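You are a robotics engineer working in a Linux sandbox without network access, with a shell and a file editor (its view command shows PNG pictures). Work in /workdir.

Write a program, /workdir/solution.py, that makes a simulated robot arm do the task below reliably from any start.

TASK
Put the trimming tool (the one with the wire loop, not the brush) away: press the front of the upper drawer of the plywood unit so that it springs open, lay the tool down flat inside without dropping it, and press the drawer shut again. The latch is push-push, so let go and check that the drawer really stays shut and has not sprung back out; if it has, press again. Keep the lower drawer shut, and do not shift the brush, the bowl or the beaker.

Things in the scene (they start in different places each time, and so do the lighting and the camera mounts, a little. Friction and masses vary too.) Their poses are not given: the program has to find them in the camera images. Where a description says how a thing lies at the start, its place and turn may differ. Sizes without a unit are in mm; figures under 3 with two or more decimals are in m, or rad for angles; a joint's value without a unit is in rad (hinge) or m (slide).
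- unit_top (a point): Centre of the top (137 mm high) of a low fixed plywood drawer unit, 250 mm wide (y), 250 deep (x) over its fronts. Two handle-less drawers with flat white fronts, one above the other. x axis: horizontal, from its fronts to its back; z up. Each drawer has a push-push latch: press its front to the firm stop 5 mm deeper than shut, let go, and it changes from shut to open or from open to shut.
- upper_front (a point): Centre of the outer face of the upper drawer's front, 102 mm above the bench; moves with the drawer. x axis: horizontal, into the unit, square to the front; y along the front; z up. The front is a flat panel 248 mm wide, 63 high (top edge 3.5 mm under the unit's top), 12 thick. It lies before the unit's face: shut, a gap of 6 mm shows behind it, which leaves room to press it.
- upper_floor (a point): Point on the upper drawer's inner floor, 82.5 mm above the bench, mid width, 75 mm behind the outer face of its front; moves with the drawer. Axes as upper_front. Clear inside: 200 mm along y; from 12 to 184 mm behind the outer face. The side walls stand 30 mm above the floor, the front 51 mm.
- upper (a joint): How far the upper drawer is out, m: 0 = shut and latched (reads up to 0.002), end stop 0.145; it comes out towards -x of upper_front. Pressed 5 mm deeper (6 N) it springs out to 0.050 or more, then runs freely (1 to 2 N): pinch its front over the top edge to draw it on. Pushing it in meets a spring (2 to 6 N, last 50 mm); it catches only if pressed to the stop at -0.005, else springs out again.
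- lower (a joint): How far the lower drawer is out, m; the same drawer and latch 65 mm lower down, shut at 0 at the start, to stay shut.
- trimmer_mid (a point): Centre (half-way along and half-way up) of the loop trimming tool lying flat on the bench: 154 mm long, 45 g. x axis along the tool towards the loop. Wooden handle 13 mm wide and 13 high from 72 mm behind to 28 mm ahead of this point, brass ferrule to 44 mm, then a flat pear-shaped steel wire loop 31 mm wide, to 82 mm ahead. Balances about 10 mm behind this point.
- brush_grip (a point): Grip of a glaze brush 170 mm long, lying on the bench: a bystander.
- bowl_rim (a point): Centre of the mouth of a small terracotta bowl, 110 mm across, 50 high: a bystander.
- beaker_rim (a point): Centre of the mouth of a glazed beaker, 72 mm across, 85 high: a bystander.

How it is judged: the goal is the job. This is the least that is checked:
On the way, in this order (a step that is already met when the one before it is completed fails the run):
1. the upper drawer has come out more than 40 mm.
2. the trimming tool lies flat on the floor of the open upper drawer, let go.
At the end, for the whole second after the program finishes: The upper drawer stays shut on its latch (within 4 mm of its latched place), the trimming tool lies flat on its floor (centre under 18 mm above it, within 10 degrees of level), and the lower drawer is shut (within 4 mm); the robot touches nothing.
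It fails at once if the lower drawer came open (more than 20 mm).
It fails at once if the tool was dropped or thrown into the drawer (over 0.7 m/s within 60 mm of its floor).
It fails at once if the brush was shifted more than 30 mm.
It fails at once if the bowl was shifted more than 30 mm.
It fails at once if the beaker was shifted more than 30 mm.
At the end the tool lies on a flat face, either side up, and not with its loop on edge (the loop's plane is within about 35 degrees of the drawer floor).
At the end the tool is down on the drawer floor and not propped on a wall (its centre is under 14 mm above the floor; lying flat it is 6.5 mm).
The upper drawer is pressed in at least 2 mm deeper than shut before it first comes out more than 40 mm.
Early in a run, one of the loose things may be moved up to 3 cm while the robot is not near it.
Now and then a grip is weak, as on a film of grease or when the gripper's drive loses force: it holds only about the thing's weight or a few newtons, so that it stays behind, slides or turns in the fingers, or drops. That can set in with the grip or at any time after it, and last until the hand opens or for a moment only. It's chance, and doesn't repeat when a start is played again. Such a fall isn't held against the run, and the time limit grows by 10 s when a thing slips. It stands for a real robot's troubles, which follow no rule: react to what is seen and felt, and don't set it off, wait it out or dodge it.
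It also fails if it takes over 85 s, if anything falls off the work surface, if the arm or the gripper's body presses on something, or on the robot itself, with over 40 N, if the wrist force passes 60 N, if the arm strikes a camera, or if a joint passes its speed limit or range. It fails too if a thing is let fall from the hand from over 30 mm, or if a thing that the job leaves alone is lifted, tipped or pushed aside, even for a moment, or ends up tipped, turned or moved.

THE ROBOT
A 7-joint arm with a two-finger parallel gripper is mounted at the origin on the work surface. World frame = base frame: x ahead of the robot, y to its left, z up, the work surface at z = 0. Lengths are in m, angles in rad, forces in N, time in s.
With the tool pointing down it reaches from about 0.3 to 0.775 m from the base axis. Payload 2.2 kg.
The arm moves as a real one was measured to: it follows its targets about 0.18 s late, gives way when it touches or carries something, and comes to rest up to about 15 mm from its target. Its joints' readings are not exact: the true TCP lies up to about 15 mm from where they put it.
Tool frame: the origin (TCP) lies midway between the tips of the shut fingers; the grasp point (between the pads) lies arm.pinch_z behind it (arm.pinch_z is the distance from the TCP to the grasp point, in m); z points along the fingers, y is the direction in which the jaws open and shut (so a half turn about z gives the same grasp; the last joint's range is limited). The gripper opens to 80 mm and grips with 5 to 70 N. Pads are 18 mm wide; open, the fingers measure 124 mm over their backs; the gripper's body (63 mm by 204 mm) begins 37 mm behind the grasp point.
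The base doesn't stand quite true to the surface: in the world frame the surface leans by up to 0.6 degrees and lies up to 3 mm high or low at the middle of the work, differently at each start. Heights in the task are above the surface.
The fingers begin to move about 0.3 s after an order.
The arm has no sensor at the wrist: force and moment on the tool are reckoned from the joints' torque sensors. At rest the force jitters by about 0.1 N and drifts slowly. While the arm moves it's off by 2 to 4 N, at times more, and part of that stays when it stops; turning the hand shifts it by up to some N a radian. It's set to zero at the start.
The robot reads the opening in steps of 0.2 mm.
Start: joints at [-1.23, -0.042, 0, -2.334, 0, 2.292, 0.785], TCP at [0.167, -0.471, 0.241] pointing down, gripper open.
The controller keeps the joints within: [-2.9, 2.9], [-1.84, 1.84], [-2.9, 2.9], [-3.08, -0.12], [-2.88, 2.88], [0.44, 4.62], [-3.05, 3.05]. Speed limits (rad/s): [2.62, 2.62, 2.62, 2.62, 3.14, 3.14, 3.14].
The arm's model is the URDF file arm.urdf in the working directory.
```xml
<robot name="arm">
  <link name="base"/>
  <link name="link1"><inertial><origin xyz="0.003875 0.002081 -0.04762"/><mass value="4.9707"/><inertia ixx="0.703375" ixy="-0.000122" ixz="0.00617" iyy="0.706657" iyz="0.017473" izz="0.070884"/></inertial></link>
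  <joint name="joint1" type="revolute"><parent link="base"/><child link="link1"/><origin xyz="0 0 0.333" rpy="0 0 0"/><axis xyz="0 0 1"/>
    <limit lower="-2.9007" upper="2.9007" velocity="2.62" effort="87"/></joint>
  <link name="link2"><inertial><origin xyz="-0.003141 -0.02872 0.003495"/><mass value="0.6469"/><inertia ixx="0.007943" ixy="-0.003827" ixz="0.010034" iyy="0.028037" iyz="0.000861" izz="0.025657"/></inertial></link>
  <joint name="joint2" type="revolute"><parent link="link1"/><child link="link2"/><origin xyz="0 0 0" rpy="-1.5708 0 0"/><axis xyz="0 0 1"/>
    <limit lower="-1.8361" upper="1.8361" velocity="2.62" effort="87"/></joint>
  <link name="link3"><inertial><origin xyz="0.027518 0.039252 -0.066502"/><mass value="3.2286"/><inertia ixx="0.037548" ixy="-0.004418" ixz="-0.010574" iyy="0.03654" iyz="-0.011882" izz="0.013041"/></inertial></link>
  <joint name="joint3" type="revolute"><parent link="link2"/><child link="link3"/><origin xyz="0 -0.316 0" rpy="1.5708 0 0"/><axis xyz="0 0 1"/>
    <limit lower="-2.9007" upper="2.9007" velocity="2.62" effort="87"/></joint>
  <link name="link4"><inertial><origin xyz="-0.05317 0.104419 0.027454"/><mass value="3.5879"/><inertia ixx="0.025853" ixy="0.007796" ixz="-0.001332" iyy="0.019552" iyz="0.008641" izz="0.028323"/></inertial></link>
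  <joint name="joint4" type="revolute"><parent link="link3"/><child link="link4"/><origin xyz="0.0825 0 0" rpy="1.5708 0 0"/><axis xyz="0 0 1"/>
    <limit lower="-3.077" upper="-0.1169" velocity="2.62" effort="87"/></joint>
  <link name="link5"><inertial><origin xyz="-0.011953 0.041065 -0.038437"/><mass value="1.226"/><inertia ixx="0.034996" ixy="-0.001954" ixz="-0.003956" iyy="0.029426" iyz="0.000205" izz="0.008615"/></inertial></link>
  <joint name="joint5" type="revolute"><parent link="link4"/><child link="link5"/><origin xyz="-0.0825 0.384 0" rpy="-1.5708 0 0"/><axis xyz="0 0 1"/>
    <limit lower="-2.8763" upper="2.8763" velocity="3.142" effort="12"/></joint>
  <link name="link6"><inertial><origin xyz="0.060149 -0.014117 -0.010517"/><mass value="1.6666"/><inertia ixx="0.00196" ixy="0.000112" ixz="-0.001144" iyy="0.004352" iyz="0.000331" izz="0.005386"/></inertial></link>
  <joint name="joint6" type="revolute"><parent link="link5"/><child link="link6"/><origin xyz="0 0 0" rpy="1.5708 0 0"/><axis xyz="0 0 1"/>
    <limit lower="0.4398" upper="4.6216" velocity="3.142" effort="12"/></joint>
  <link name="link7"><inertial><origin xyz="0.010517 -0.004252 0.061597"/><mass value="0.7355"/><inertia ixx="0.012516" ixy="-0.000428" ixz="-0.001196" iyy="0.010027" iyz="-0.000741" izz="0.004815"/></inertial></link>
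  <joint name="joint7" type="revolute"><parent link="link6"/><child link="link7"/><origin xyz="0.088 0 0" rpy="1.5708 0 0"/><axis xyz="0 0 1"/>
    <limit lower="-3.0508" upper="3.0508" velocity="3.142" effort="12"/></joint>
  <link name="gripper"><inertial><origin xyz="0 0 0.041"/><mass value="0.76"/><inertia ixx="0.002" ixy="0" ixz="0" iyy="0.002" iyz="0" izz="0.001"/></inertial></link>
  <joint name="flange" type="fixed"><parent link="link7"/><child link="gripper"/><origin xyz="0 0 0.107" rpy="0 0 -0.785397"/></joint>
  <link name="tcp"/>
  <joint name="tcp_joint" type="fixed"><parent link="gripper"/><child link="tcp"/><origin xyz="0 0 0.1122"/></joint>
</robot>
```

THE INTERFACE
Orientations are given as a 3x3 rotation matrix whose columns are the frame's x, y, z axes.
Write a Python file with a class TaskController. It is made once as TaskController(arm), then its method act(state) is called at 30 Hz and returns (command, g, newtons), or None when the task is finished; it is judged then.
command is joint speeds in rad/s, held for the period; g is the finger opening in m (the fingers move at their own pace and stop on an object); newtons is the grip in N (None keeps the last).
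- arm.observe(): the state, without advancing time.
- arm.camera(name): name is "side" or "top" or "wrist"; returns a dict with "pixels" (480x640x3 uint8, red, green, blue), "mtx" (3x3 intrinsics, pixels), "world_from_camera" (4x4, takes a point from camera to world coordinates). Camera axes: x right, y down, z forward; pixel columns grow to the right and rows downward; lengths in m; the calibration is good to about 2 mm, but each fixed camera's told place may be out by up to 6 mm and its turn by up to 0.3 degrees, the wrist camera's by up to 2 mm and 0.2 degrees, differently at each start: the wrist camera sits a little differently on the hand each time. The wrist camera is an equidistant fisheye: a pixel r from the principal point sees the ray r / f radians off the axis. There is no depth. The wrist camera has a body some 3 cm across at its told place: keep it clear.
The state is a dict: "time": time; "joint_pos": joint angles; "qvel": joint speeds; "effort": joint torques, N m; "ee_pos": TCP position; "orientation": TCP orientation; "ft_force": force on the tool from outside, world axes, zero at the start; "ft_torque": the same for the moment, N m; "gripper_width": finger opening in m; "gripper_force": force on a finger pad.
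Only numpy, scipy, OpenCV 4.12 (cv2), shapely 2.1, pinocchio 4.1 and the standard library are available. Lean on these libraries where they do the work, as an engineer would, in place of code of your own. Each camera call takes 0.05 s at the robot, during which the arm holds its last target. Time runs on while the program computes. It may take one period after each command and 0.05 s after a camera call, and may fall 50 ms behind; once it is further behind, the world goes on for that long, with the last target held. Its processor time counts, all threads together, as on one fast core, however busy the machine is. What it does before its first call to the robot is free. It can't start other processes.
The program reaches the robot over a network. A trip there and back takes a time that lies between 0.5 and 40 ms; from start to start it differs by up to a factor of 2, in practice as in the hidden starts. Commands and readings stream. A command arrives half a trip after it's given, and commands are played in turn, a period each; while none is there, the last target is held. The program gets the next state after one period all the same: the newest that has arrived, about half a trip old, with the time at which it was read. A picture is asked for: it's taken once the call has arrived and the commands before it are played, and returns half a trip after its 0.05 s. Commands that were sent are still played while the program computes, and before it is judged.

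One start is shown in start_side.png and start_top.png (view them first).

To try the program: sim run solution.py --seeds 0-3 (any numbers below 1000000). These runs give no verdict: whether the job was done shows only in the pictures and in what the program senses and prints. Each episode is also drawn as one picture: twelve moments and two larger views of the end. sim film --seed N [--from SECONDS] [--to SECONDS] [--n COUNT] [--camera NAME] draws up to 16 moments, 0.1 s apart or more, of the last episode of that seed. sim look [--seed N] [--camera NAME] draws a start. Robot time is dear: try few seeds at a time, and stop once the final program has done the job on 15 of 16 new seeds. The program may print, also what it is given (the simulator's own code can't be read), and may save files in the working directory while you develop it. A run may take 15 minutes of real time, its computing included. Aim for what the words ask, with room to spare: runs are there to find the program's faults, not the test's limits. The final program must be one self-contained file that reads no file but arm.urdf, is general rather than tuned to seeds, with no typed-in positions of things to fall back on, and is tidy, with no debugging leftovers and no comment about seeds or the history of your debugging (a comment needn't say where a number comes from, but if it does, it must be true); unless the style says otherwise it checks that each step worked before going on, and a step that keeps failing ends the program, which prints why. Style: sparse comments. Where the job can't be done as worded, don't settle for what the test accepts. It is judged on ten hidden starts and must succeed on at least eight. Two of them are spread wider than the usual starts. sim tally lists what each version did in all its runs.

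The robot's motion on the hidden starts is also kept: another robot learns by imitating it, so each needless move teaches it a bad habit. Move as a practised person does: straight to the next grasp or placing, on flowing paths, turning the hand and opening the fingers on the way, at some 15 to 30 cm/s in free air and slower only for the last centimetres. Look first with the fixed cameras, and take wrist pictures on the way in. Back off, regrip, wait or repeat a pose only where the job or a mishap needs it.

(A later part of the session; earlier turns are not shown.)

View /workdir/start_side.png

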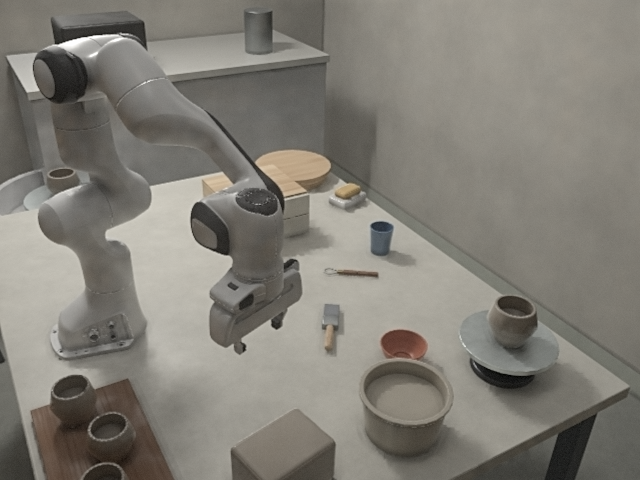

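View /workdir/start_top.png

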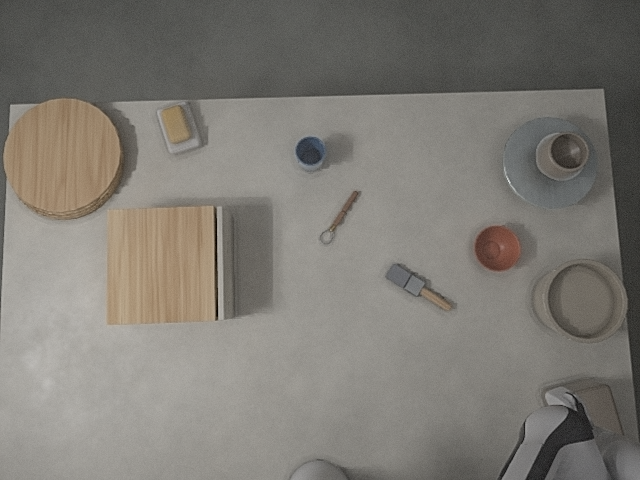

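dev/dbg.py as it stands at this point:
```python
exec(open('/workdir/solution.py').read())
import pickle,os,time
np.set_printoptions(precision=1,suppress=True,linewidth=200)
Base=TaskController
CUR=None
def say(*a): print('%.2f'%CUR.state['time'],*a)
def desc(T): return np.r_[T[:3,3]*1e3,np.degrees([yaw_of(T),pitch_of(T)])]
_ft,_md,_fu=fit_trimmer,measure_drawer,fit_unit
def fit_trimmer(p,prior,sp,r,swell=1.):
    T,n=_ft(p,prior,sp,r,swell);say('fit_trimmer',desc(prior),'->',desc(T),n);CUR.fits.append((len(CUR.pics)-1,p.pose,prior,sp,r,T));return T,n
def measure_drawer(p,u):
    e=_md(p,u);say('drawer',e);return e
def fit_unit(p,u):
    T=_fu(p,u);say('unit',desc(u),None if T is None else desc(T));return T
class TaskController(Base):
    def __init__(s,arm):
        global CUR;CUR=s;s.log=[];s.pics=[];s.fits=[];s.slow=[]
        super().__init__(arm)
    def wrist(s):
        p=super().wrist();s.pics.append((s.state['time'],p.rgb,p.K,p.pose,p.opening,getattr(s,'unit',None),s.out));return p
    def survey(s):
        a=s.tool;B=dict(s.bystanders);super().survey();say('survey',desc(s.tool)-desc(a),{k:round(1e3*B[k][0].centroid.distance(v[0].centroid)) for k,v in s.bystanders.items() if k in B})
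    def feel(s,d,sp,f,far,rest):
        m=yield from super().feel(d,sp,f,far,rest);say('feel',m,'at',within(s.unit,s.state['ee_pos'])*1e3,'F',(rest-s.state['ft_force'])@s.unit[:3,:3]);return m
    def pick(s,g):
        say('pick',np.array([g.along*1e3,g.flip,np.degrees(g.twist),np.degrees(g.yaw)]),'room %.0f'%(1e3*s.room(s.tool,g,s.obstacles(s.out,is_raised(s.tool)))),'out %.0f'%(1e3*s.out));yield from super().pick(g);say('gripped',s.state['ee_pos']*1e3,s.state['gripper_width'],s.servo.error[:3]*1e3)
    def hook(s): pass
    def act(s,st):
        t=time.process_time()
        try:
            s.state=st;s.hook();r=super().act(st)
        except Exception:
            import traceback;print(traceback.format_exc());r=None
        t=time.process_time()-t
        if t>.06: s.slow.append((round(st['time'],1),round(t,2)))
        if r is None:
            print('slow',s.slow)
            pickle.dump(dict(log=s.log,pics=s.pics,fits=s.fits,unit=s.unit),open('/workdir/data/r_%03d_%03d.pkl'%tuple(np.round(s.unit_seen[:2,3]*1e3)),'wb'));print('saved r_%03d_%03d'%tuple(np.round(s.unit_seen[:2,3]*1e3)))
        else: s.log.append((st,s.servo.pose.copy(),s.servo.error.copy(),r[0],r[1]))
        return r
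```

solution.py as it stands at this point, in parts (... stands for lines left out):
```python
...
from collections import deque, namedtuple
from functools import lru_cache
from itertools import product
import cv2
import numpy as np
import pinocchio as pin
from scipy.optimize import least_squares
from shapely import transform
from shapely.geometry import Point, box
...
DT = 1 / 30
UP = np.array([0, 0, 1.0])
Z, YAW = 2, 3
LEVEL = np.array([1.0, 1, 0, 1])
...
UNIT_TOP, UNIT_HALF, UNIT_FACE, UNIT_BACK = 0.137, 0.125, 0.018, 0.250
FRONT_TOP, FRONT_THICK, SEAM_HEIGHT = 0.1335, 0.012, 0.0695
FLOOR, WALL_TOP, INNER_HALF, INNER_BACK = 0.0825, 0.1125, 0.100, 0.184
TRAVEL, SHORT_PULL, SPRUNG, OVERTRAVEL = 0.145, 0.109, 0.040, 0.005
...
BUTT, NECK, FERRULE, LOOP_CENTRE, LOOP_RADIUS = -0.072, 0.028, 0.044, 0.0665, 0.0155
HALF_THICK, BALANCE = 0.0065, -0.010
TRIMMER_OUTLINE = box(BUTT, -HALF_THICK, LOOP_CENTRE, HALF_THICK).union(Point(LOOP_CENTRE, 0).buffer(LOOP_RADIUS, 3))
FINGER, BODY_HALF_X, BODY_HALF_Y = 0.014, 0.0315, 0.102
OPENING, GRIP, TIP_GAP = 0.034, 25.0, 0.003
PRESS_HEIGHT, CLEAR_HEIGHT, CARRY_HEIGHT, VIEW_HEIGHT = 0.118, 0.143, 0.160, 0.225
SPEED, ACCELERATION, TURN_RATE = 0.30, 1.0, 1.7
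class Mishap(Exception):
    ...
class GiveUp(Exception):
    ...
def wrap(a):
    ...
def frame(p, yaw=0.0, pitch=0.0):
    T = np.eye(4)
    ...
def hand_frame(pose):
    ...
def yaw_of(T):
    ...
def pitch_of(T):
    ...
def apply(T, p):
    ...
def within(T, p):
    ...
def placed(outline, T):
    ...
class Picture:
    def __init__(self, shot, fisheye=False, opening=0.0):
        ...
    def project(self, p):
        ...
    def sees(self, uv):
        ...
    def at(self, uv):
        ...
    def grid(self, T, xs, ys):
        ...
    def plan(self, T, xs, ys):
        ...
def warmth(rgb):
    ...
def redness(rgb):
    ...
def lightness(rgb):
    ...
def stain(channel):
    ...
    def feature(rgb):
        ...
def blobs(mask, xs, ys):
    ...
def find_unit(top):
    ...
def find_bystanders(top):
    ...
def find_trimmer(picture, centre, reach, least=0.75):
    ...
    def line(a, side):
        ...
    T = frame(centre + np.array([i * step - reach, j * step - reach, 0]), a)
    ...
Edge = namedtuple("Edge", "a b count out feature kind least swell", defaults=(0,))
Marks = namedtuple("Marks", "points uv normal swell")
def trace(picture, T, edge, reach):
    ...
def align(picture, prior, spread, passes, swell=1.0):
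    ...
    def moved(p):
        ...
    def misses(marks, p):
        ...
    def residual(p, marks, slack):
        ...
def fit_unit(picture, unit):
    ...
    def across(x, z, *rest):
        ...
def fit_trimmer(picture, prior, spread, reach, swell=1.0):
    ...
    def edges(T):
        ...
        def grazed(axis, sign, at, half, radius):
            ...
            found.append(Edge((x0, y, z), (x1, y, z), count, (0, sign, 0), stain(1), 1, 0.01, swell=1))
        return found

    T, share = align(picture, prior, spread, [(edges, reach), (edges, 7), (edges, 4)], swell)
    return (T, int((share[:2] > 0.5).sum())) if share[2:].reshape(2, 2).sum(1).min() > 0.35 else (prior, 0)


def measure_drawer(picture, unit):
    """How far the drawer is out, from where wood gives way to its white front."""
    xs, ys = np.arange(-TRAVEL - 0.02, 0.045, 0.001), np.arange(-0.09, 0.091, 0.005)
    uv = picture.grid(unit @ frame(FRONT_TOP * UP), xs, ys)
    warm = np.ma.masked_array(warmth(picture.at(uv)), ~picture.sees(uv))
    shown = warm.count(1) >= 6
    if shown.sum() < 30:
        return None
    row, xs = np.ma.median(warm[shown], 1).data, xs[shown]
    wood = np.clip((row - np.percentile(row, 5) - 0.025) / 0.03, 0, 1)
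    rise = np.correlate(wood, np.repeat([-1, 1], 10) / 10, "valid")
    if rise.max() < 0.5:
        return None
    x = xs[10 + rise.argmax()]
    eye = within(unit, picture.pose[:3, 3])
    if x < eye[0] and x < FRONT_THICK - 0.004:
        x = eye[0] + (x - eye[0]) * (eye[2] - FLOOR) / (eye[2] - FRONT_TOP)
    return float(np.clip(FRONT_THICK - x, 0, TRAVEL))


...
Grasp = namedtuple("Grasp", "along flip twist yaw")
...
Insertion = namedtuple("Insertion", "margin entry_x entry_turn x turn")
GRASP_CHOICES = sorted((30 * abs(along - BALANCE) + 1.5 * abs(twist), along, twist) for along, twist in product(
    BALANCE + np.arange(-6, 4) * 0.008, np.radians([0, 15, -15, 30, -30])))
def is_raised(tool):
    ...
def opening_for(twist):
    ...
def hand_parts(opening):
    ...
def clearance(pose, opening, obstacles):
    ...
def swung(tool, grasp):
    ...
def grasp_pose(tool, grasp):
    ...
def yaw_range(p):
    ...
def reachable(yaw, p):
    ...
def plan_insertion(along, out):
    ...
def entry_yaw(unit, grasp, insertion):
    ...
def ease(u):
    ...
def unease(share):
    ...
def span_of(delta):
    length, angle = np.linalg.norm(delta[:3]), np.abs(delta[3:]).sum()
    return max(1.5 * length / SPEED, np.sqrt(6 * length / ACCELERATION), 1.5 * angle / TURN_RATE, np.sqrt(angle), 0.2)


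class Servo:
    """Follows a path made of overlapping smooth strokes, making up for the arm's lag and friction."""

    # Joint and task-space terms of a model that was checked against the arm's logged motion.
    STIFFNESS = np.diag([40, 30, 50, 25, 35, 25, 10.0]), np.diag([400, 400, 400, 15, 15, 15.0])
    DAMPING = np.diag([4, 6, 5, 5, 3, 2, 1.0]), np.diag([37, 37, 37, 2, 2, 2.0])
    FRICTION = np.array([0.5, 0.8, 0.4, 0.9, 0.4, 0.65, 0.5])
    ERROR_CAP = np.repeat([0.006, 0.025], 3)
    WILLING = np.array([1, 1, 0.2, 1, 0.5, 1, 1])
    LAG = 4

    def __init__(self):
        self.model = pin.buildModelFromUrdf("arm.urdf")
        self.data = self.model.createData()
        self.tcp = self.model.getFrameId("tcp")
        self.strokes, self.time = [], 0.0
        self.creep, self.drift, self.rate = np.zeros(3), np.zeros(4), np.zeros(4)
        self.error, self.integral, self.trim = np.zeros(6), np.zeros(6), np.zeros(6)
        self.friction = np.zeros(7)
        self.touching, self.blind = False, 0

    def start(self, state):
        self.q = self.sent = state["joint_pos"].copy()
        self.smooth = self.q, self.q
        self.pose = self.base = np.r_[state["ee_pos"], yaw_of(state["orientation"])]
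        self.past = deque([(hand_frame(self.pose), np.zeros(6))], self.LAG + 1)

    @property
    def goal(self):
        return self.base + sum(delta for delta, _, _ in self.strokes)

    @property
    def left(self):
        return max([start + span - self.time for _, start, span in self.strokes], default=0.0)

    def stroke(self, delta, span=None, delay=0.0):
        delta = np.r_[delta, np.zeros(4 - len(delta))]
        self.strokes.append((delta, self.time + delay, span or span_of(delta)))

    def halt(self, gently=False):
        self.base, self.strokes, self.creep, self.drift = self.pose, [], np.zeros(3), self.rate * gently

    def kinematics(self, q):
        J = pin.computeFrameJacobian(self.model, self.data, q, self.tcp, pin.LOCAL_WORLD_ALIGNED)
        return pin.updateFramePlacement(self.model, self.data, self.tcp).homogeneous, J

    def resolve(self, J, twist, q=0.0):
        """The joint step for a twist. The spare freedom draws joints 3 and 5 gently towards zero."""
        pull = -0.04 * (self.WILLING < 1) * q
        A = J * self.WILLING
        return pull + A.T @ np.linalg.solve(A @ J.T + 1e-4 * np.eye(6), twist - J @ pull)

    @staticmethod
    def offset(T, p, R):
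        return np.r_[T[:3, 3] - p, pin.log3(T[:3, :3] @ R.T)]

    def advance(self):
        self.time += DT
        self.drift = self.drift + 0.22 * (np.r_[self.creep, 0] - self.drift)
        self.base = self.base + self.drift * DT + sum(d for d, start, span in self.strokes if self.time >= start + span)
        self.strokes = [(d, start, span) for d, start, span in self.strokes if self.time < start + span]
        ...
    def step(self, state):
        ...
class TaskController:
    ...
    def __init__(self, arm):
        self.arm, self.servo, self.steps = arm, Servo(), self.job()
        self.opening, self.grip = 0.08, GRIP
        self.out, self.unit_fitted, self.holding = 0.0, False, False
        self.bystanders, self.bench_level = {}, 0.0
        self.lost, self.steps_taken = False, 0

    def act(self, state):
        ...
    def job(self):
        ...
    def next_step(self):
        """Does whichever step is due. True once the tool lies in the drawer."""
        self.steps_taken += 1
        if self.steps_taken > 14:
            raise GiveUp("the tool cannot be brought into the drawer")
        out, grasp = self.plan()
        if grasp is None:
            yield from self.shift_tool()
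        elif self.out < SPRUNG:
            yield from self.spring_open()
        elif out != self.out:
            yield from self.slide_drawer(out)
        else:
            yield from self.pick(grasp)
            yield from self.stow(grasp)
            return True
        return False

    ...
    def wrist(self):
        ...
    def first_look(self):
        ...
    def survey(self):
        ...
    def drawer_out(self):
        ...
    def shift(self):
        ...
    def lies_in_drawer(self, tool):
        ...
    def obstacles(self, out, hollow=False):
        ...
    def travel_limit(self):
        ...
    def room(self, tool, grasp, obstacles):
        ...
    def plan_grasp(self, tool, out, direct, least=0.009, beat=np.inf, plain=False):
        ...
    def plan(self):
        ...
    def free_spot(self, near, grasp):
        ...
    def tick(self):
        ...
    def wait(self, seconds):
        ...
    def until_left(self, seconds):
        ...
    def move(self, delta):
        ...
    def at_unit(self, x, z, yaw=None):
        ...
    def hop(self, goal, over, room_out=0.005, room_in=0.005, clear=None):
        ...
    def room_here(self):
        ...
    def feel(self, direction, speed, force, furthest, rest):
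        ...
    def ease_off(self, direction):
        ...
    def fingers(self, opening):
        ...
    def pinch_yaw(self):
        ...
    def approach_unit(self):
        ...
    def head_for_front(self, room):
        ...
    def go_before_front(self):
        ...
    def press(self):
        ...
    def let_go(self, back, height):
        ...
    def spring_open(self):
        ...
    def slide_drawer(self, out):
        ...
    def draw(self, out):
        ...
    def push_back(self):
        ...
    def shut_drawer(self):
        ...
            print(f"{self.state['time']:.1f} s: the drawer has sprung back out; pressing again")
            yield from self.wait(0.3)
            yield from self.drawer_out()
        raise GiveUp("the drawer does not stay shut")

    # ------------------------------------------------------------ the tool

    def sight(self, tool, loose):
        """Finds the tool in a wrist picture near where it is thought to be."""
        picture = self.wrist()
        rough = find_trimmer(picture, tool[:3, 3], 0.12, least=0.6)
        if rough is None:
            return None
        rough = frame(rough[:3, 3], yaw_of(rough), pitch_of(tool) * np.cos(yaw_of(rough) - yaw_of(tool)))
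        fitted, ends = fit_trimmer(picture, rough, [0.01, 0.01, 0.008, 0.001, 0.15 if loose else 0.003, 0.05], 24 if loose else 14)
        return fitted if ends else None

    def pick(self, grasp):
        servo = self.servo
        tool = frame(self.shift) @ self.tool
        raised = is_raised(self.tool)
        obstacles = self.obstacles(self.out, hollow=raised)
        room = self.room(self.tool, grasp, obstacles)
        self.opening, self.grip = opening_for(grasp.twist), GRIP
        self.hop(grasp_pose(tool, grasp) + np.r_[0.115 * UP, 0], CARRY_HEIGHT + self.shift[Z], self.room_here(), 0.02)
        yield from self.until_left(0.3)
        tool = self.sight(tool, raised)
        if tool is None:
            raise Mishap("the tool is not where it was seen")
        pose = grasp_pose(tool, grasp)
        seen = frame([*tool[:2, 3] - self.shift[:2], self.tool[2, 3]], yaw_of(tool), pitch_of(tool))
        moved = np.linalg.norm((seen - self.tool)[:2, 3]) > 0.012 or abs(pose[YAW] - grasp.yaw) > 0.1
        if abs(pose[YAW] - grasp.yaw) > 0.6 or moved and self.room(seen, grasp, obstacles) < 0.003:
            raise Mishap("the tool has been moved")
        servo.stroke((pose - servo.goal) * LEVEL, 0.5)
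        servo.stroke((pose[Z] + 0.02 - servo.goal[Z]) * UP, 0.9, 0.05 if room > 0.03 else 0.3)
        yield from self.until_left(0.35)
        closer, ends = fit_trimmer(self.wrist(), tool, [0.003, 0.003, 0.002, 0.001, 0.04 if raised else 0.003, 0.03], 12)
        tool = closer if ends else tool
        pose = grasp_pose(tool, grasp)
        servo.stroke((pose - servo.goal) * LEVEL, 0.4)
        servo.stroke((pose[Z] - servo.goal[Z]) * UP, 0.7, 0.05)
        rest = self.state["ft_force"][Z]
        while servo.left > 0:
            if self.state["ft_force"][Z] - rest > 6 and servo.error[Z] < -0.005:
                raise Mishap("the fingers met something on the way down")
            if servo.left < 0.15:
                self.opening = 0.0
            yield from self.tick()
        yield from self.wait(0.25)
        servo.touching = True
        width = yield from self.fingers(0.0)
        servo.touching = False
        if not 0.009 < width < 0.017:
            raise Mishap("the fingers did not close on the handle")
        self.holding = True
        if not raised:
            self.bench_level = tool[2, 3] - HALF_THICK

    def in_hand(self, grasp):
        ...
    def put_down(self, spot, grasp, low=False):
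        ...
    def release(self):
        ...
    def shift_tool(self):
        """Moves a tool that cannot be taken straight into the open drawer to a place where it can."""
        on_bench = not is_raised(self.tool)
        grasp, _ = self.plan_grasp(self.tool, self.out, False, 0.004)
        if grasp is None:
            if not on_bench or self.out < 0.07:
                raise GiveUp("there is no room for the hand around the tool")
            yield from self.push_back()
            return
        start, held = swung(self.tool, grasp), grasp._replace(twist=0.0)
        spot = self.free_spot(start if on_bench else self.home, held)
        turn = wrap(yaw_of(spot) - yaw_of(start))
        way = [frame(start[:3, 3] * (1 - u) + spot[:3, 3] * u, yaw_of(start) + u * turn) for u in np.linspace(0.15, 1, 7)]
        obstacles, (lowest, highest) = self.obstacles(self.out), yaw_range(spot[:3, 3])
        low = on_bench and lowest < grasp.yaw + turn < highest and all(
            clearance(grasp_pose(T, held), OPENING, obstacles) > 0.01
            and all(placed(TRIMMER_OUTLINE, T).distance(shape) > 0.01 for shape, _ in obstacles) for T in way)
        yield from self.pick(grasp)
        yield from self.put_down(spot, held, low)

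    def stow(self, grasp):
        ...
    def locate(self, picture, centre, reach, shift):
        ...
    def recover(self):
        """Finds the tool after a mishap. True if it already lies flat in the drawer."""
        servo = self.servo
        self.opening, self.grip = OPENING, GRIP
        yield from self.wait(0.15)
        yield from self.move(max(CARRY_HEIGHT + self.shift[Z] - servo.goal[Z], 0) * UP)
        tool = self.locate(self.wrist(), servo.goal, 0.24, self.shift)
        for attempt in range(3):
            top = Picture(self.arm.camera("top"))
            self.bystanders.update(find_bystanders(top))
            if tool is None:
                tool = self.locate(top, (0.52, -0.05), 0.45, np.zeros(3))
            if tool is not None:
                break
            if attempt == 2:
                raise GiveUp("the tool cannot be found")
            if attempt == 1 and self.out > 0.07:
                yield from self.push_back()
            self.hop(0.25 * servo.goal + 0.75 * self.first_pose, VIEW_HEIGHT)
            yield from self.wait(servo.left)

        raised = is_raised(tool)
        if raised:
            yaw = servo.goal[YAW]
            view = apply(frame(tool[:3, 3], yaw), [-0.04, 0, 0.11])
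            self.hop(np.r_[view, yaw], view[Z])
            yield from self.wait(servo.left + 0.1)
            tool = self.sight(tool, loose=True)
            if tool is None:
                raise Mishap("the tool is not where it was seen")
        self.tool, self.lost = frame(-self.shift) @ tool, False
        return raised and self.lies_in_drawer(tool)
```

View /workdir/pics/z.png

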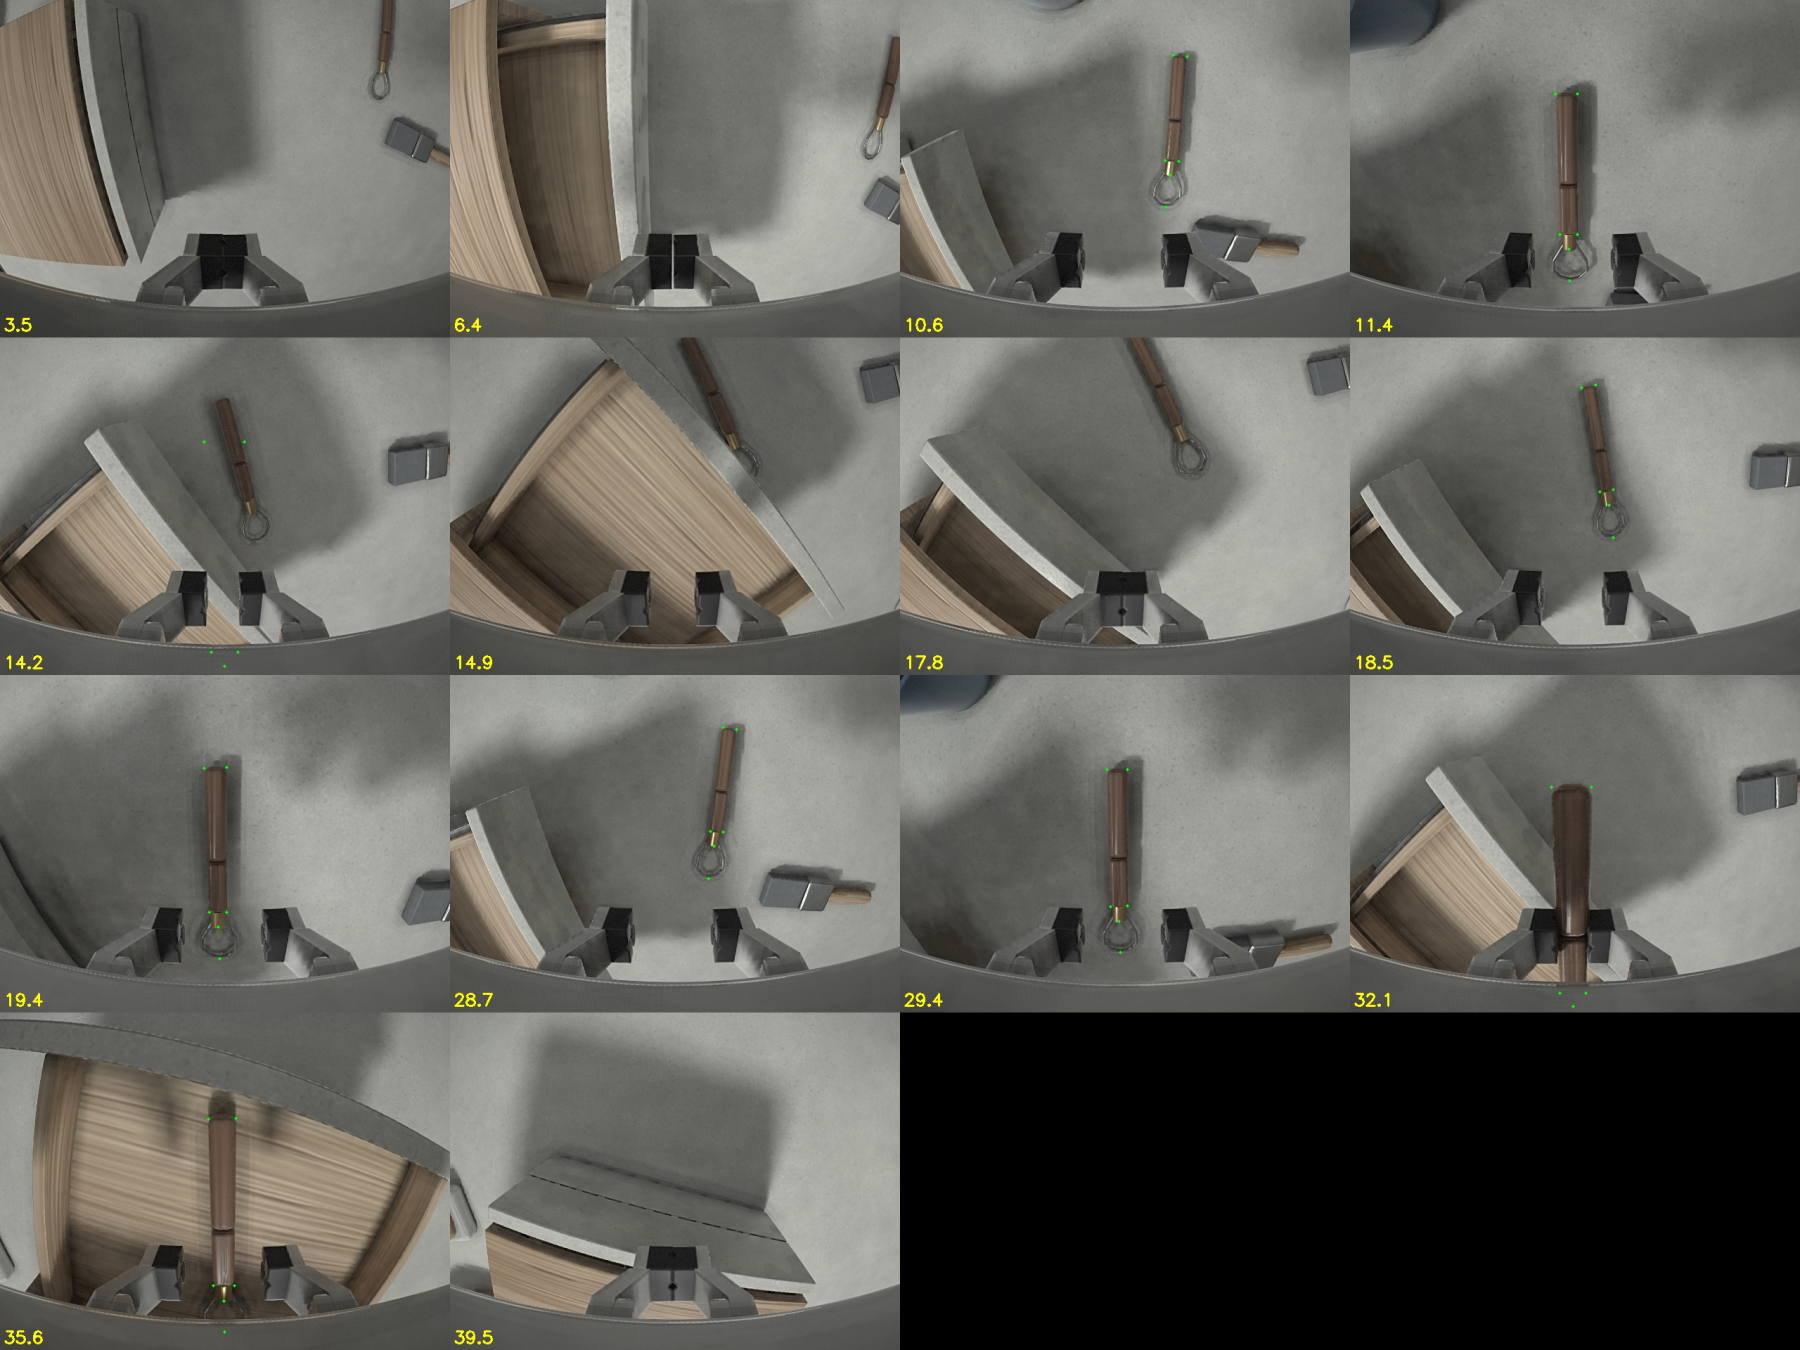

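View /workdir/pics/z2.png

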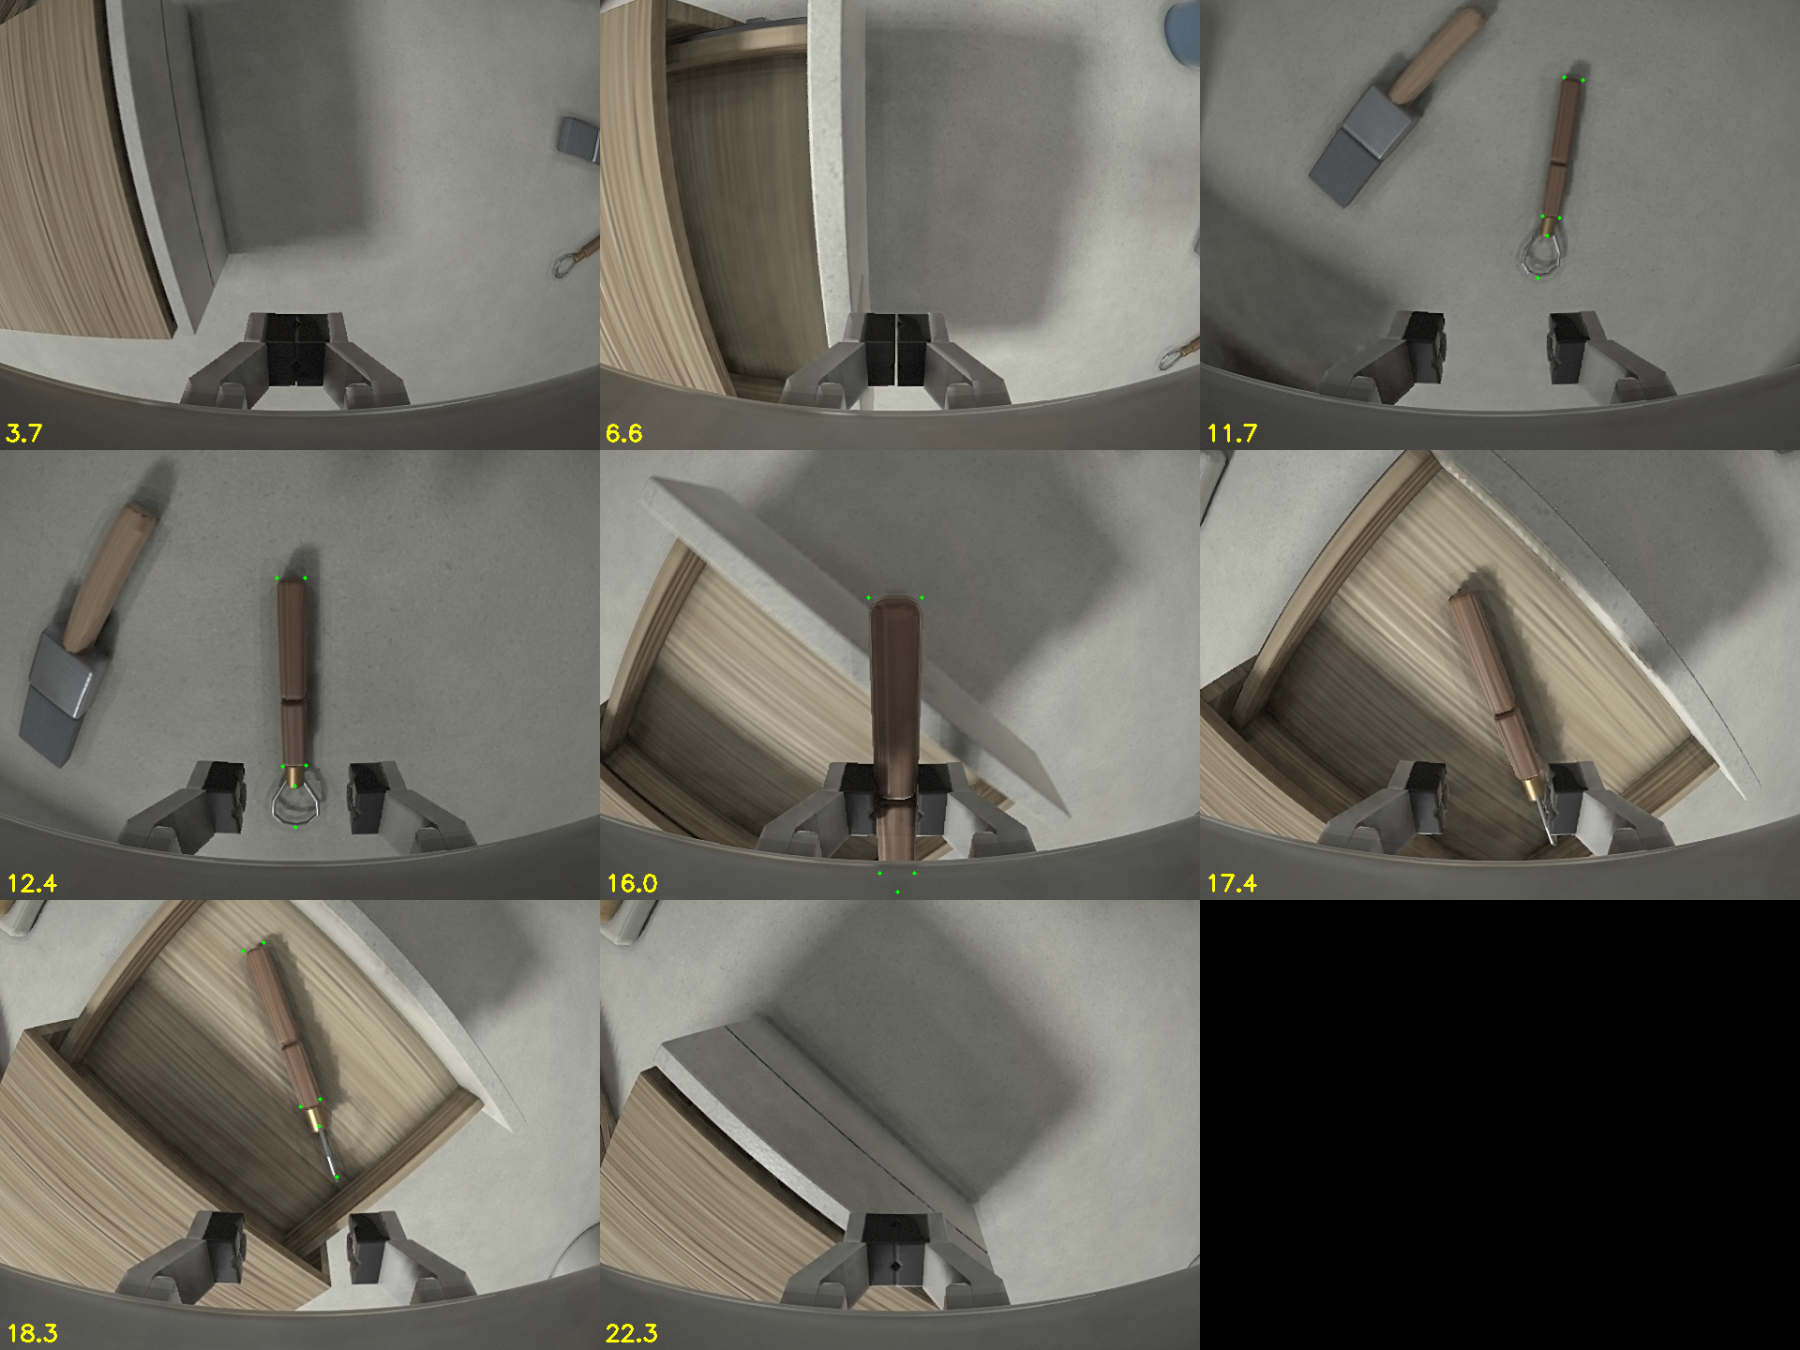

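```bash
cd /workdir; python3 - <<'E'
exec(open('dev/ed.py').read())
rep('''def measure_drawer(''','''def loop_on_edge(picture, tool):
    """Seen from above: whether the wire shows along the tool's axis rather than to both sides of it."""
    xs, ys = np.arange(0.054, 0.073, 0.002), np.arange(-0.021, 0.0211, 0.0005)
    uv = picture.grid(tool, xs, ys)
    rgb = cv2.blur(picture.at(uv), (2, 1))
    left, middle, right = rgb[:, :-10], rgb[:, 5:-5], rgb[:, 10:]
    wire = np.minimum(*(np.linalg.norm(middle - side, axis=-1) / (middle + side + 10).sum(-1) for side in (left, right)))
    wire, ys = wire * picture.sees(uv[:, 5:-5]), ys[5:-5]
    axis, *sides = (np.median(wire[:, abs(ys - y) < 0.0041].max(1)) for y in (0, -0.0125, 0.0125))
    loop_on_edge.dbg=axis,sides
    return axis > 0.03 and axis > 1.3 * np.mean(sides)


def measure_drawer(''')
rep('''    def sight(self, tool, loose):
        """Finds the tool in a wrist picture near where it is thought to be."""
        picture = self.wrist()
''','''    @staticmethod
    def sight(picture, tool, loose):
        """Finds the tool in a wrist picture near where it is thought to be."""
''')
rep("tool = self.sight(tool, raised)","tool = self.sight(self.wrist(), tool, raised)")
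i=s.index("        raised = is_raised(tool)\n        if raised:")
s=s[:i]+'''        yaw = servo.goal[YAW]
        view = apply(frame(tool[:3, 3], yaw), [-0.04, 0, 0.11])
        view[Z] = max(view[Z], CARRY_HEIGHT + self.shift[Z])
        self.hop(np.r_[view, np.clip(yaw, *yaw_range(view))], view[Z])
        yield from self.wait(servo.left + 0.1)
        picture = self.wrist()
        tool = self.sight(picture, tool, is_raised(tool))
        if tool is None:
            raise Mishap("the tool is not where it was seen")
        self.tool, self.on_edge, self.lost = frame(-self.shift) @ tool, loop_on_edge(picture, tool), False
        if not is_raised(tool):
            self.tool = frame([*self.tool[:2, 3], HALF_THICK], yaw_of(tool))
            self.bench_level = tool[2, 3] - HALF_THICK
        return self.lies_in_drawer(tool) and not self.on_edge

    def topple(self):
        """Brushes a fingertip across the top of a loop that stands on edge. False if there is no room to."""
        servo, raised = self.servo, is_raised(self.tool)
        obstacles = self.obstacles(self.out, hollow=raised)
        height = (FLOOR if raised else 0.0) + 0.023
        options = []
        for along, side, quarter in product((0.060, 0.066, 0.072), (-1, 1), range(4)):
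            yaw = reachable(yaw_of(self.tool) + quarter * np.pi / 2, self.tool[:3, 3])
            if yaw is not None:
                ends = [np.r_[apply(self.tool, [along, side * y, 0])[:2], height, yaw] for y in (0.023, -0.004)]
                room = min(clearance(pose, 0.0, obstacles) for pose in ends)
                options.append((min(room, 0.015) - 0.002 * abs(yaw - servo.goal[YAW]) - 0.1 * abs(along - 0.066), room, ends))
        _, room, (start, end) = max(options, key=lambda option: option[0])
        if room < 0.002:
            return False
        self.opening = 0.0
        self.hop(start + [*self.shift[:2], self.shift[Z] if raised else self.bench_level, 0], CARRY_HEIGHT)
        yield from self.wait(servo.left)
        servo.stroke(end - start, 0.7)
        yield from self.wait(0.7)
        self.lost = True
        return True
'''
rep('''        out, grasp = self.plan()
        if grasp is None:
            yield from self.shift_tool()
''','''        if self.on_edge and abs(pitch_of(self.tool)) < np.radians(9) and (yield from self.topple()):
            return False
        out, grasp = self.plan()
        if grasp is None or self.on_edge:
            yield from self.shift_tool()
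''')
rep("self.lost, self.steps_taken = False, 0","self.lost, self.on_edge, self.steps_taken = False, False, 0")
rep('''        yield from self.put_down(spot, held, low)
''','''        yield from self.put_down(spot, held, low)
        self.lost = self.on_edge or not on_bench
''')
save()
E
cat > dev/t10.py <<'E'
exec(open('/workdir/solution.py').read())
import pickle,glob
np.set_printoptions(precision=3,suppress=True,linewidth=200)
for n in sorted(glob.glob('data/r_*')):
  d=pickle.load(open(n,'rb'));o=[]
  for j,P,prior,sp,r,T in d['fits']:
    t,rgb,K,pose,op,_,_=d['pics'][j];p=Picture(dict(pixels=rgb,mtx=K,world_from_camera=P),True,op)
    if r==40: continue
    e=loop_on_edge(p,T);a,b=loop_on_edge.dbg;o.append('%s%.0f:%.0f/%.0f,%.0f'%('EDGE' if e else '',t,a*1e3,b[0]*1e3,b[1]*1e3))
  print(n[7:14],*o)
E
python3 dev/t10.py
```

```text
481_267 2:37/113,152 3:59/109,148 4:77/119,144 6:61/124,145 10:50/138,129 10:51/155,164 11:0/0,0 14:55/156,157
482_186 10:23/50,79 11:27/68,119 18:34/52,50
483_186 3:29/66,89 4:30/72,104 5:17/78,57 7:28/54,75 11:12/69,75 11:20/93,73 12:0/0,0 15:22/95,82
484_246 11:36/67,110 11:56/106,133 15:34/69,93 16:48/106,124 22:32/113,96
500_203 3:31/100,109 4:34/112,113 5:62/118,129 7:71/118,131
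515_151 10:8/81,0 11:26/76,44 17:32/57,52
523_136 2:0/0,49 4:14/83,103 5:20/107,105 19:19/58,55 19:26/62,53 25:0/0,0
541_190 2:56/121,131 3:66/0,110 16:19/51,89 17:42/51,114 23:31/71,72
542_258 12:18/45,65 12:21/113,148 EDGE18:148/40,38
548_223 11:22/80,92 11:31/98,107 18:12/53,41 19:20/78,52 29:14/37,68 29:18/61,58 36:0/0,0
563_139 3:19/69,82 4:23/79,75 5:17/78,75 7:17/88,81 11:14/88,123 11:20/81,126 12:0/0,0 15:17/111,129
566_159 7:17/109,63 8:26/98,107 17:15/61,87 18:30/69,62 25:32/91,77
634_123 11:32/45,73 12:55/82,110 19:3/2,3
635_060 2:13/54,93 3:27/70,82 15:21/78,60 16:24/65,105 23:38/78,68
```

```bash
cd /workdir; sed -i 's/    def hook(s): pass/    def hook(s): pass\n    def topple(s):\n        say("topple");r=yield from super().topple();return r\n    def recover(s):\n        r=yield from super().recover();say("recovered",r,s.on_edge,np.array([loop_on_edge.dbg[0],*loop_on_edge.dbg[1]])*1e3,within(s.unit_seen,s.tool[:3,3])*1e3);return r/' dev/dbg.py
i=0; for c in "x>-0.19 8" "x>-0.225 10" "x>-0.25 11" "x>-0.21 12"; do set -- $c; sed "s/COND/$1 and z>.1/" dev/drop.py > dev/drop$i.py; sim run dev/drop$i.py --seeds $2 > dev/o$i.txt 2>&1; i=$((i+1)); done; for i in 0 1 2 3; do head -2 dev/o$i.txt; sed -n '/pick/,$p' dev/o$i.txt | grep -v survey; done
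```

```text
seed 8: ran (27.31 s, 0.07 s of it while the program computed)
  peaks (forces smoothed over 0.04 s; joint_speed as a share of its limit): {'wrist_N': 15.77, 'joint_speed': 0.31}
    9.82 pick [-10.   -1.    0.  -57.9] room 64 out 145
    11.72 fit_trimmer [ 453.2 -236.5   12.   122.2   -0. ] -> [ 453.  -235.6   13.2  122.4   -0. ] 2
    12.45 fit_trimmer [ 453.  -235.6   13.2  122.4   -0. ] -> [ 452.5 -232.4   11.1  122.7    0. ] 2
    13.84 gripped [ 458.6 -241.2    7.7] 0.012874 [-0.7  0.4 -0.1]
    15.84 DROP at [-187.7   52.4  157.8]
    16.07 fit_trimmer [-10.    0.    3.5 180.   -0. ] -> [ -12.3    0.8    3.5 -179.6   -0.5] 1
    16.7 s: the tool slipped out of the fingers; looking again
    18.32 fit_trimmer [556.6 197.2 104.5 167.2  -0. ] -> [554.8 198.4  97.2 167.3  -3.2] 2
    18.32 recovered False True [146.4  44.8  47.8] [-59.1   8.6  91.7]
    18.32 topple
    21.77 fit_trimmer [555.9 218.9 104.5 163.   -0. ] -> [559.8 217.7 100.8 163.6  -6.3] 2
    21.77 recovered True False [ 38.1 154.  109.3] [-40.8   0.8  95.2]
    24.59 feel True at [ -8.9  -2.5 122.6] F [12.8  0.3 -4.3]
    25.89 drawer 0.0
    25.9 s: the tool is put away and the drawer stays shut
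    slow [(0.0, 0.13)]
    saved r_542_258
seed 8 drawn, picture: /workdir/pics/film_48_8.png
1 run
seed 10: ran (24.17 s, 0.08 s of it while the program computed)
  peaks (forces smoothed over 0.04 s; joint_speed as a share of its limit): {'wrist_N': 15.91, 'joint_speed': 0.57}
    8.45 pick [-10.    1.    0.   48.3] room 24 out 106
    9.52 fit_trimmer [ 543.3 -150.1   12.6   49.1   -0. ] -> [ 545.  -147.8   15.5   48.9    0. ] 2
    10.47 fit_trimmer [ 545.  -147.8   15.5   48.9    0. ] -> [ 543.2 -146.7   14.9   49.2   -0. ] 2
    11.85 gripped [ 537.2 -153.9   11.6] 0.012717 [-0.5 -0.3 -0.2]
    12.75 DROP at [-224.4  -78.   130.5]
    13.22 fit_trimmer [10.   0.   3.5  0.  -0. ] -> [10.   0.   3.5  0.  -0. ] 0
    13.5 s: the tool slipped out of the fingers; looking again
    15.7 s: the tool is not where it was seen; looking again
    17.8 s: the tool is not where it was seen; looking again
    20.32 fit_trimmer [535.9 -81.5  12.6 -16.5   0. ] -> [537.  -81.7  14.5 -16.7   0. ] 2
    20.32 recovered False False [21.5 68.  43.5] [-153.   -67.8    6.5]
    22.77 drawer 0.050999999999999865
    Stopped: there is no room for the hand around the tool
    slow [(0.0, 0.14), (18.4, 0.08), (20.3, 0.09), (22.8, 0.06)]
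    saved r_493_085
seed 10 drawn, picture: /workdir/pics/film_49_10.png
1 run
seed 11: ran (79.87 s, 0.17 s of it while the program computed)
  peaks (forces smoothed over 0.04 s; joint_speed as a share of its limit): {'wrist_N': 16.43, 'joint_speed': 0.43}
    9.76 pick [-10.    1.    0.  -99.1] room 51 out 145
    11.16 fit_trimmer [ 534.8 -188.2    5.   -99.3    0. ] -> [ 534.2 -190.4   10.4  -99.2   -0. ] 2
    11.88 fit_trimmer [ 534.2 -190.4   10.4  -99.2   -0. ] -> [ 532.8 -185.6    7.2  -98.5   -0. ] 2
    13.25 gripped [ 535.4 -176.2    5. ] 0.012874 [-1.1  0.5 -1.3]
    14.42 DROP at [-248.4 -147.1  155.7]
    15.2 s: the tool slipped out of the fingers; looking again
    16.92 fit_trimmer [441.9 -54.2   5.   -9.5   0. ] -> [443.5 -54.1   8.   -9.5  -0. ] 2
    16.92 recovered False False [43.5 78.6 91.7] [-200.8  -75.     6.5]
    19.60 drawer 0.05299999999999987
    19.60 pick [-10.    1.    0.   -9.5] room 44 out 53
    20.42 fit_trimmer [442.3 -54.8   5.  -10.2   0. ] -> [444.3 -54.6   7.5 -10.3  -0. ] 2
    21.10 fit_trimmer [444.3 -54.6   7.5 -10.3  -0. ] -> [440.9 -50.3   4.6  -9.   -0. ] 2
    22.45 gripped [431.4 -49.1   2.3] 0.012874 [-0.4  0.4 -1.2]
    24.25 feel True at [-278.7  -38.2    0.4] F [-0.5 -2.5 -4.2]
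    28.02 feel True at [-139.1    3.4  116.9] F [-17.8  -3.2   5.9]
    28.47 pick [-10.    1.    0.  -10.4] room 27 out 145
    29.43 fit_trimmer [ 403.3 -129.3    5.   -10.1    0. ] -> [ 404.9 -129.2    6.8  -10.4   -0. ] 2
    30.38 fit_trimmer [ 404.9 -129.2    6.8  -10.4   -0. ] -> [ 402.3 -124.7    4.5   -9.7   -0. ] 2
    31.73 gripped [ 392.9 -123.2    2.1] 0.012874 [-0.4  0.2 -1.1]
    33.07 fit_trimmer [10.   0.   3.5  0.  -0. ] -> [10.   0.   3.5  0.  -0. ] 0
    36.35 feel True at [-317.3 -204.6    2.3] F [  0.   -7.2 -12.6]
    36.8 s: the tool moved in the fingers; looking again
    38.77 fit_trimmer [ 545.9 -208.2    5.   -99.2    0. ] -> [ 545.5 -210.5   11.2  -99.3    0. ] 2
    38.77 recovered False False [21.2 59.2 51.9] [-327.2 -212.4    6.5]
    38.77 pick [-10.    1.    0.  -99.3] room 49 out 145
    39.09 fit_trimmer [ 545.7 -208.8    5.   -99.2    0. ] -> [ 545.2 -211.2   11.1  -99.3    0. ] 2
    39.81 fit_trimmer [ 545.2 -211.2   11.1  -99.3    0. ] -> [ 544.7 -207.4    7.4  -99.    -0.1] 2
    41.19 gripped [ 547.7 -197.6    5.3] 0.012874 [-1.4  0.  -1.4]
    43.23 fit_trimmer [10.   0.   3.5  0.  -0. ] -> [10.   0.   3.5  0.  -0. ] 0
    46.74 feel True at [-317.3 -205.6    2.3] F [ 0.5  0.7 -5.7]
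    47.2 s: the tool moved in the fingers; looking again
    49.17 fit_trimmer [ 547.5 -208.4    5.   -99.3    0. ] -> [ 547.1 -210.7   11.3  -99.2   -0. ] 2
    49.17 recovered False False [19.  49.2 48.6] [-327.  -214.     6.5]
    49.17 pick [-10.    1.    0.  -99.2] room 48 out 145
    49.48 fit_trimmer [ 547.3 -209.     5.   -99.3    0. ] -> [ 546.8 -211.3   10.7  -99.3    0. ] 2
    50.20 fit_trimmer [ 546.8 -211.3   10.7  -99.3    0. ] -> [ 546.2 -207.6    7.6  -99.1   -0. ] 2
    51.58 gripped [ 549.2 -197.8    5.4] 0.012874 [-1.4  0.  -1.3]
    53.62 fit_trimmer [10.   0.   3.5  0.  -0. ] -> [10.   0.   3.5  0.  -0. ] 0
    57.17 feel True at [-317.1 -205.     2.4] F [ 0.4 -1.9 -5.9]
    57.6 s: the tool moved in the fingers; looking again
    59.59 fit_trimmer [ 546.3 -207.8    5.   -99.3    0. ] -> [ 545.9 -210.1   11.3  -99.3   -0. ] 2
    59.59 recovered False False [17.2 56.8 46.5] [-326.7 -212.6    6.5]
    59.59 pick [-10.    1.    0.  -99.3] room 48 out 145
    59.91 fit_trimmer [ 546.1 -208.5    5.   -99.2    0. ] -> [ 545.7 -210.7   10.9  -99.1   -0. ] 2
    60.62 fit_trimmer [ 545.7 -210.7   10.9  -99.1   -0. ] -> [ 545.  -207.1    7.9  -99.1   -0. ] 2
    62.01 gripped [ 547.5 -196.9    5.4] 0.012874 [-0.9 -0.4 -1. ]
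    64.01 fit_trimmer [10.   0.   3.5  0.  -0. ] -> [10.   0.   3.5  0.  -0. ] 0
    67.56 feel True at [-317.4 -205.7    2.3] F [ 0.1 -0.7 -3.2]
    68.0 s: the tool moved in the fingers; looking again
    69.98 fit_trimmer [ 547.6 -208.7    5.   -99.3    0. ] -> [ 547.3 -211.    11.4  -99.2   -0. ] 2
    69.98 recovered False False [20.9 47.6 52.9] [-327.2 -214.2    6.5]
    69.98 pick [-10.    1.    0.  -99.2] room 48 out 145
    70.30 fit_trimmer [ 547.4 -209.2    5.   -99.3    0. ] -> [ 547.  -211.5   10.6  -99.4    0. ] 2
    71.02 fit_trimmer [ 547.  -211.5   10.6  -99.4    0. ] -> [ 546.4 -207.7    7.6  -99.1   -0. ] 2
    72.40 gripped [ 549.4 -198.     5.4] 0.012874 [-1.3  0.2 -1.3]
    74.43 fit_trimmer [10.   0.   3.5  0.  -0. ] -> [10.   0.   3.5  0.  -0. ] 0
    78.02 feel True at [-317.4 -206.     2.2] F [-1.5  0.4 -4.2]
    Stopped: too many mishaps, the last being that the tool moved in the fingers
    slow [(0.0, 0.12), (15.7, 0.08), (16.9, 0.08), (19.6, 0.08)]
    saved r_402_160
seed 11 drawn, picture: /workdir/pics/film_50_11.png
1 run
seed 12: ran (38.42 s, 0.07 s of it while the program computed)
  peaks (forces smoothed over 0.04 s; joint_speed as a share of its limit): {'wrist_N': 16.27, 'joint_speed': 0.54}
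    8.97 pick [ 6.  -1.   0.  -3.6] room 23 out 145
    10.41 fit_trimmer [ 679.8 -114.4   11.   176.8   -0. ] -> [ 679.7 -113.3   20.2  176.8   -0. ] 2
    11.38 fit_trimmer [ 679.7 -113.3   20.2  176.8   -0. ] -> [ 678.  -112.    17.6  177.     0. ] 2
    12.77 gripped [ 672.4 -111.8   13.4] 0.012717 [-0.5  0.1  0.6]
    13.2 s: the tool slipped out of the fingers; looking again
    14.92 fit_trimmer [ 679.  -115.4   11.   176.5   -0. ] -> [ 679.3 -115.2   19.   176.4   -0. ] 2
    14.92 recovered False False [46.4 64.9 68.7] [-211.9 -275.6    6.5]
    14.92 pick [-10.   -1.    0.   -3.6] room 20 out 145
    15.35 fit_trimmer [ 678.4 -115.4   11.   176.6   -0. ] -> [ 679.  -115.2   18.2  176.5   -0. ] 2
    16.32 fit_trimmer [ 679.  -115.2   18.2  176.5   -0. ] -> [ 677.5 -113.6   16.6  176.6   -0. ] 2
    17.71 gripped [ 688.  -114.1   13. ] 0.012874 [-0.6 -0.1  0.2]
    18.77 DROP at [-209.4 -264.8  152. ]
    19.5 s: the tool slipped out of the fingers; looking again
    21.23 fit_trimmer [588.5 -10.5  11.  138.4  -0. ] -> [588.3 -10.   16.9 138.1  -0. ] 2
    21.23 recovered False False [53.3 99.4 97.7] [-124.  -167.7    6.5]
    24.36 pick [-34.   -1.  -30.  -72.1] room 15 out 110
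    25.56 fit_trimmer [586.9 -10.2  11.  138.6  -0. ] -> [586.9 -10.3  13.8 138.4  -0. ] 2
    26.52 fit_trimmer [586.9 -10.3  13.8 138.4  -0. ] -> [584.6  -8.9  13.5 138.8  -0. ] 1
    28.04 gripped [610.6 -31.6   9.7] 0.012874 [-0.5  0.3  0.3]
    29.44 fit_trimmer [-34.    0.    3.5 180.   -0. ] -> [ -31.4    0.2    3.6 -179.9    1.7] 1
    32.17 feel True at [-47.9  -0.   84.8] F [ 0.7 -1.1 -4. ]
    33.10 fit_trimmer [442.2 125.6  94.3  81.3  -0. ] -> [444.  129.2  94.5  81.5  -1. ] 1
    35.67 feel True at [ -1.7  -0.9 119.1] F [12.3 -0.6 -3.4]
    37.00 drawer 0.0
    37.0 s: the tool is put away and the drawer stays shut
    slow [(0.0, 0.12), (20.1, 0.08), (21.2, 0.06)]
    saved r_430_148
seed 12 drawn, picture: /workdir/pics/film_51_12.png
1 run
```

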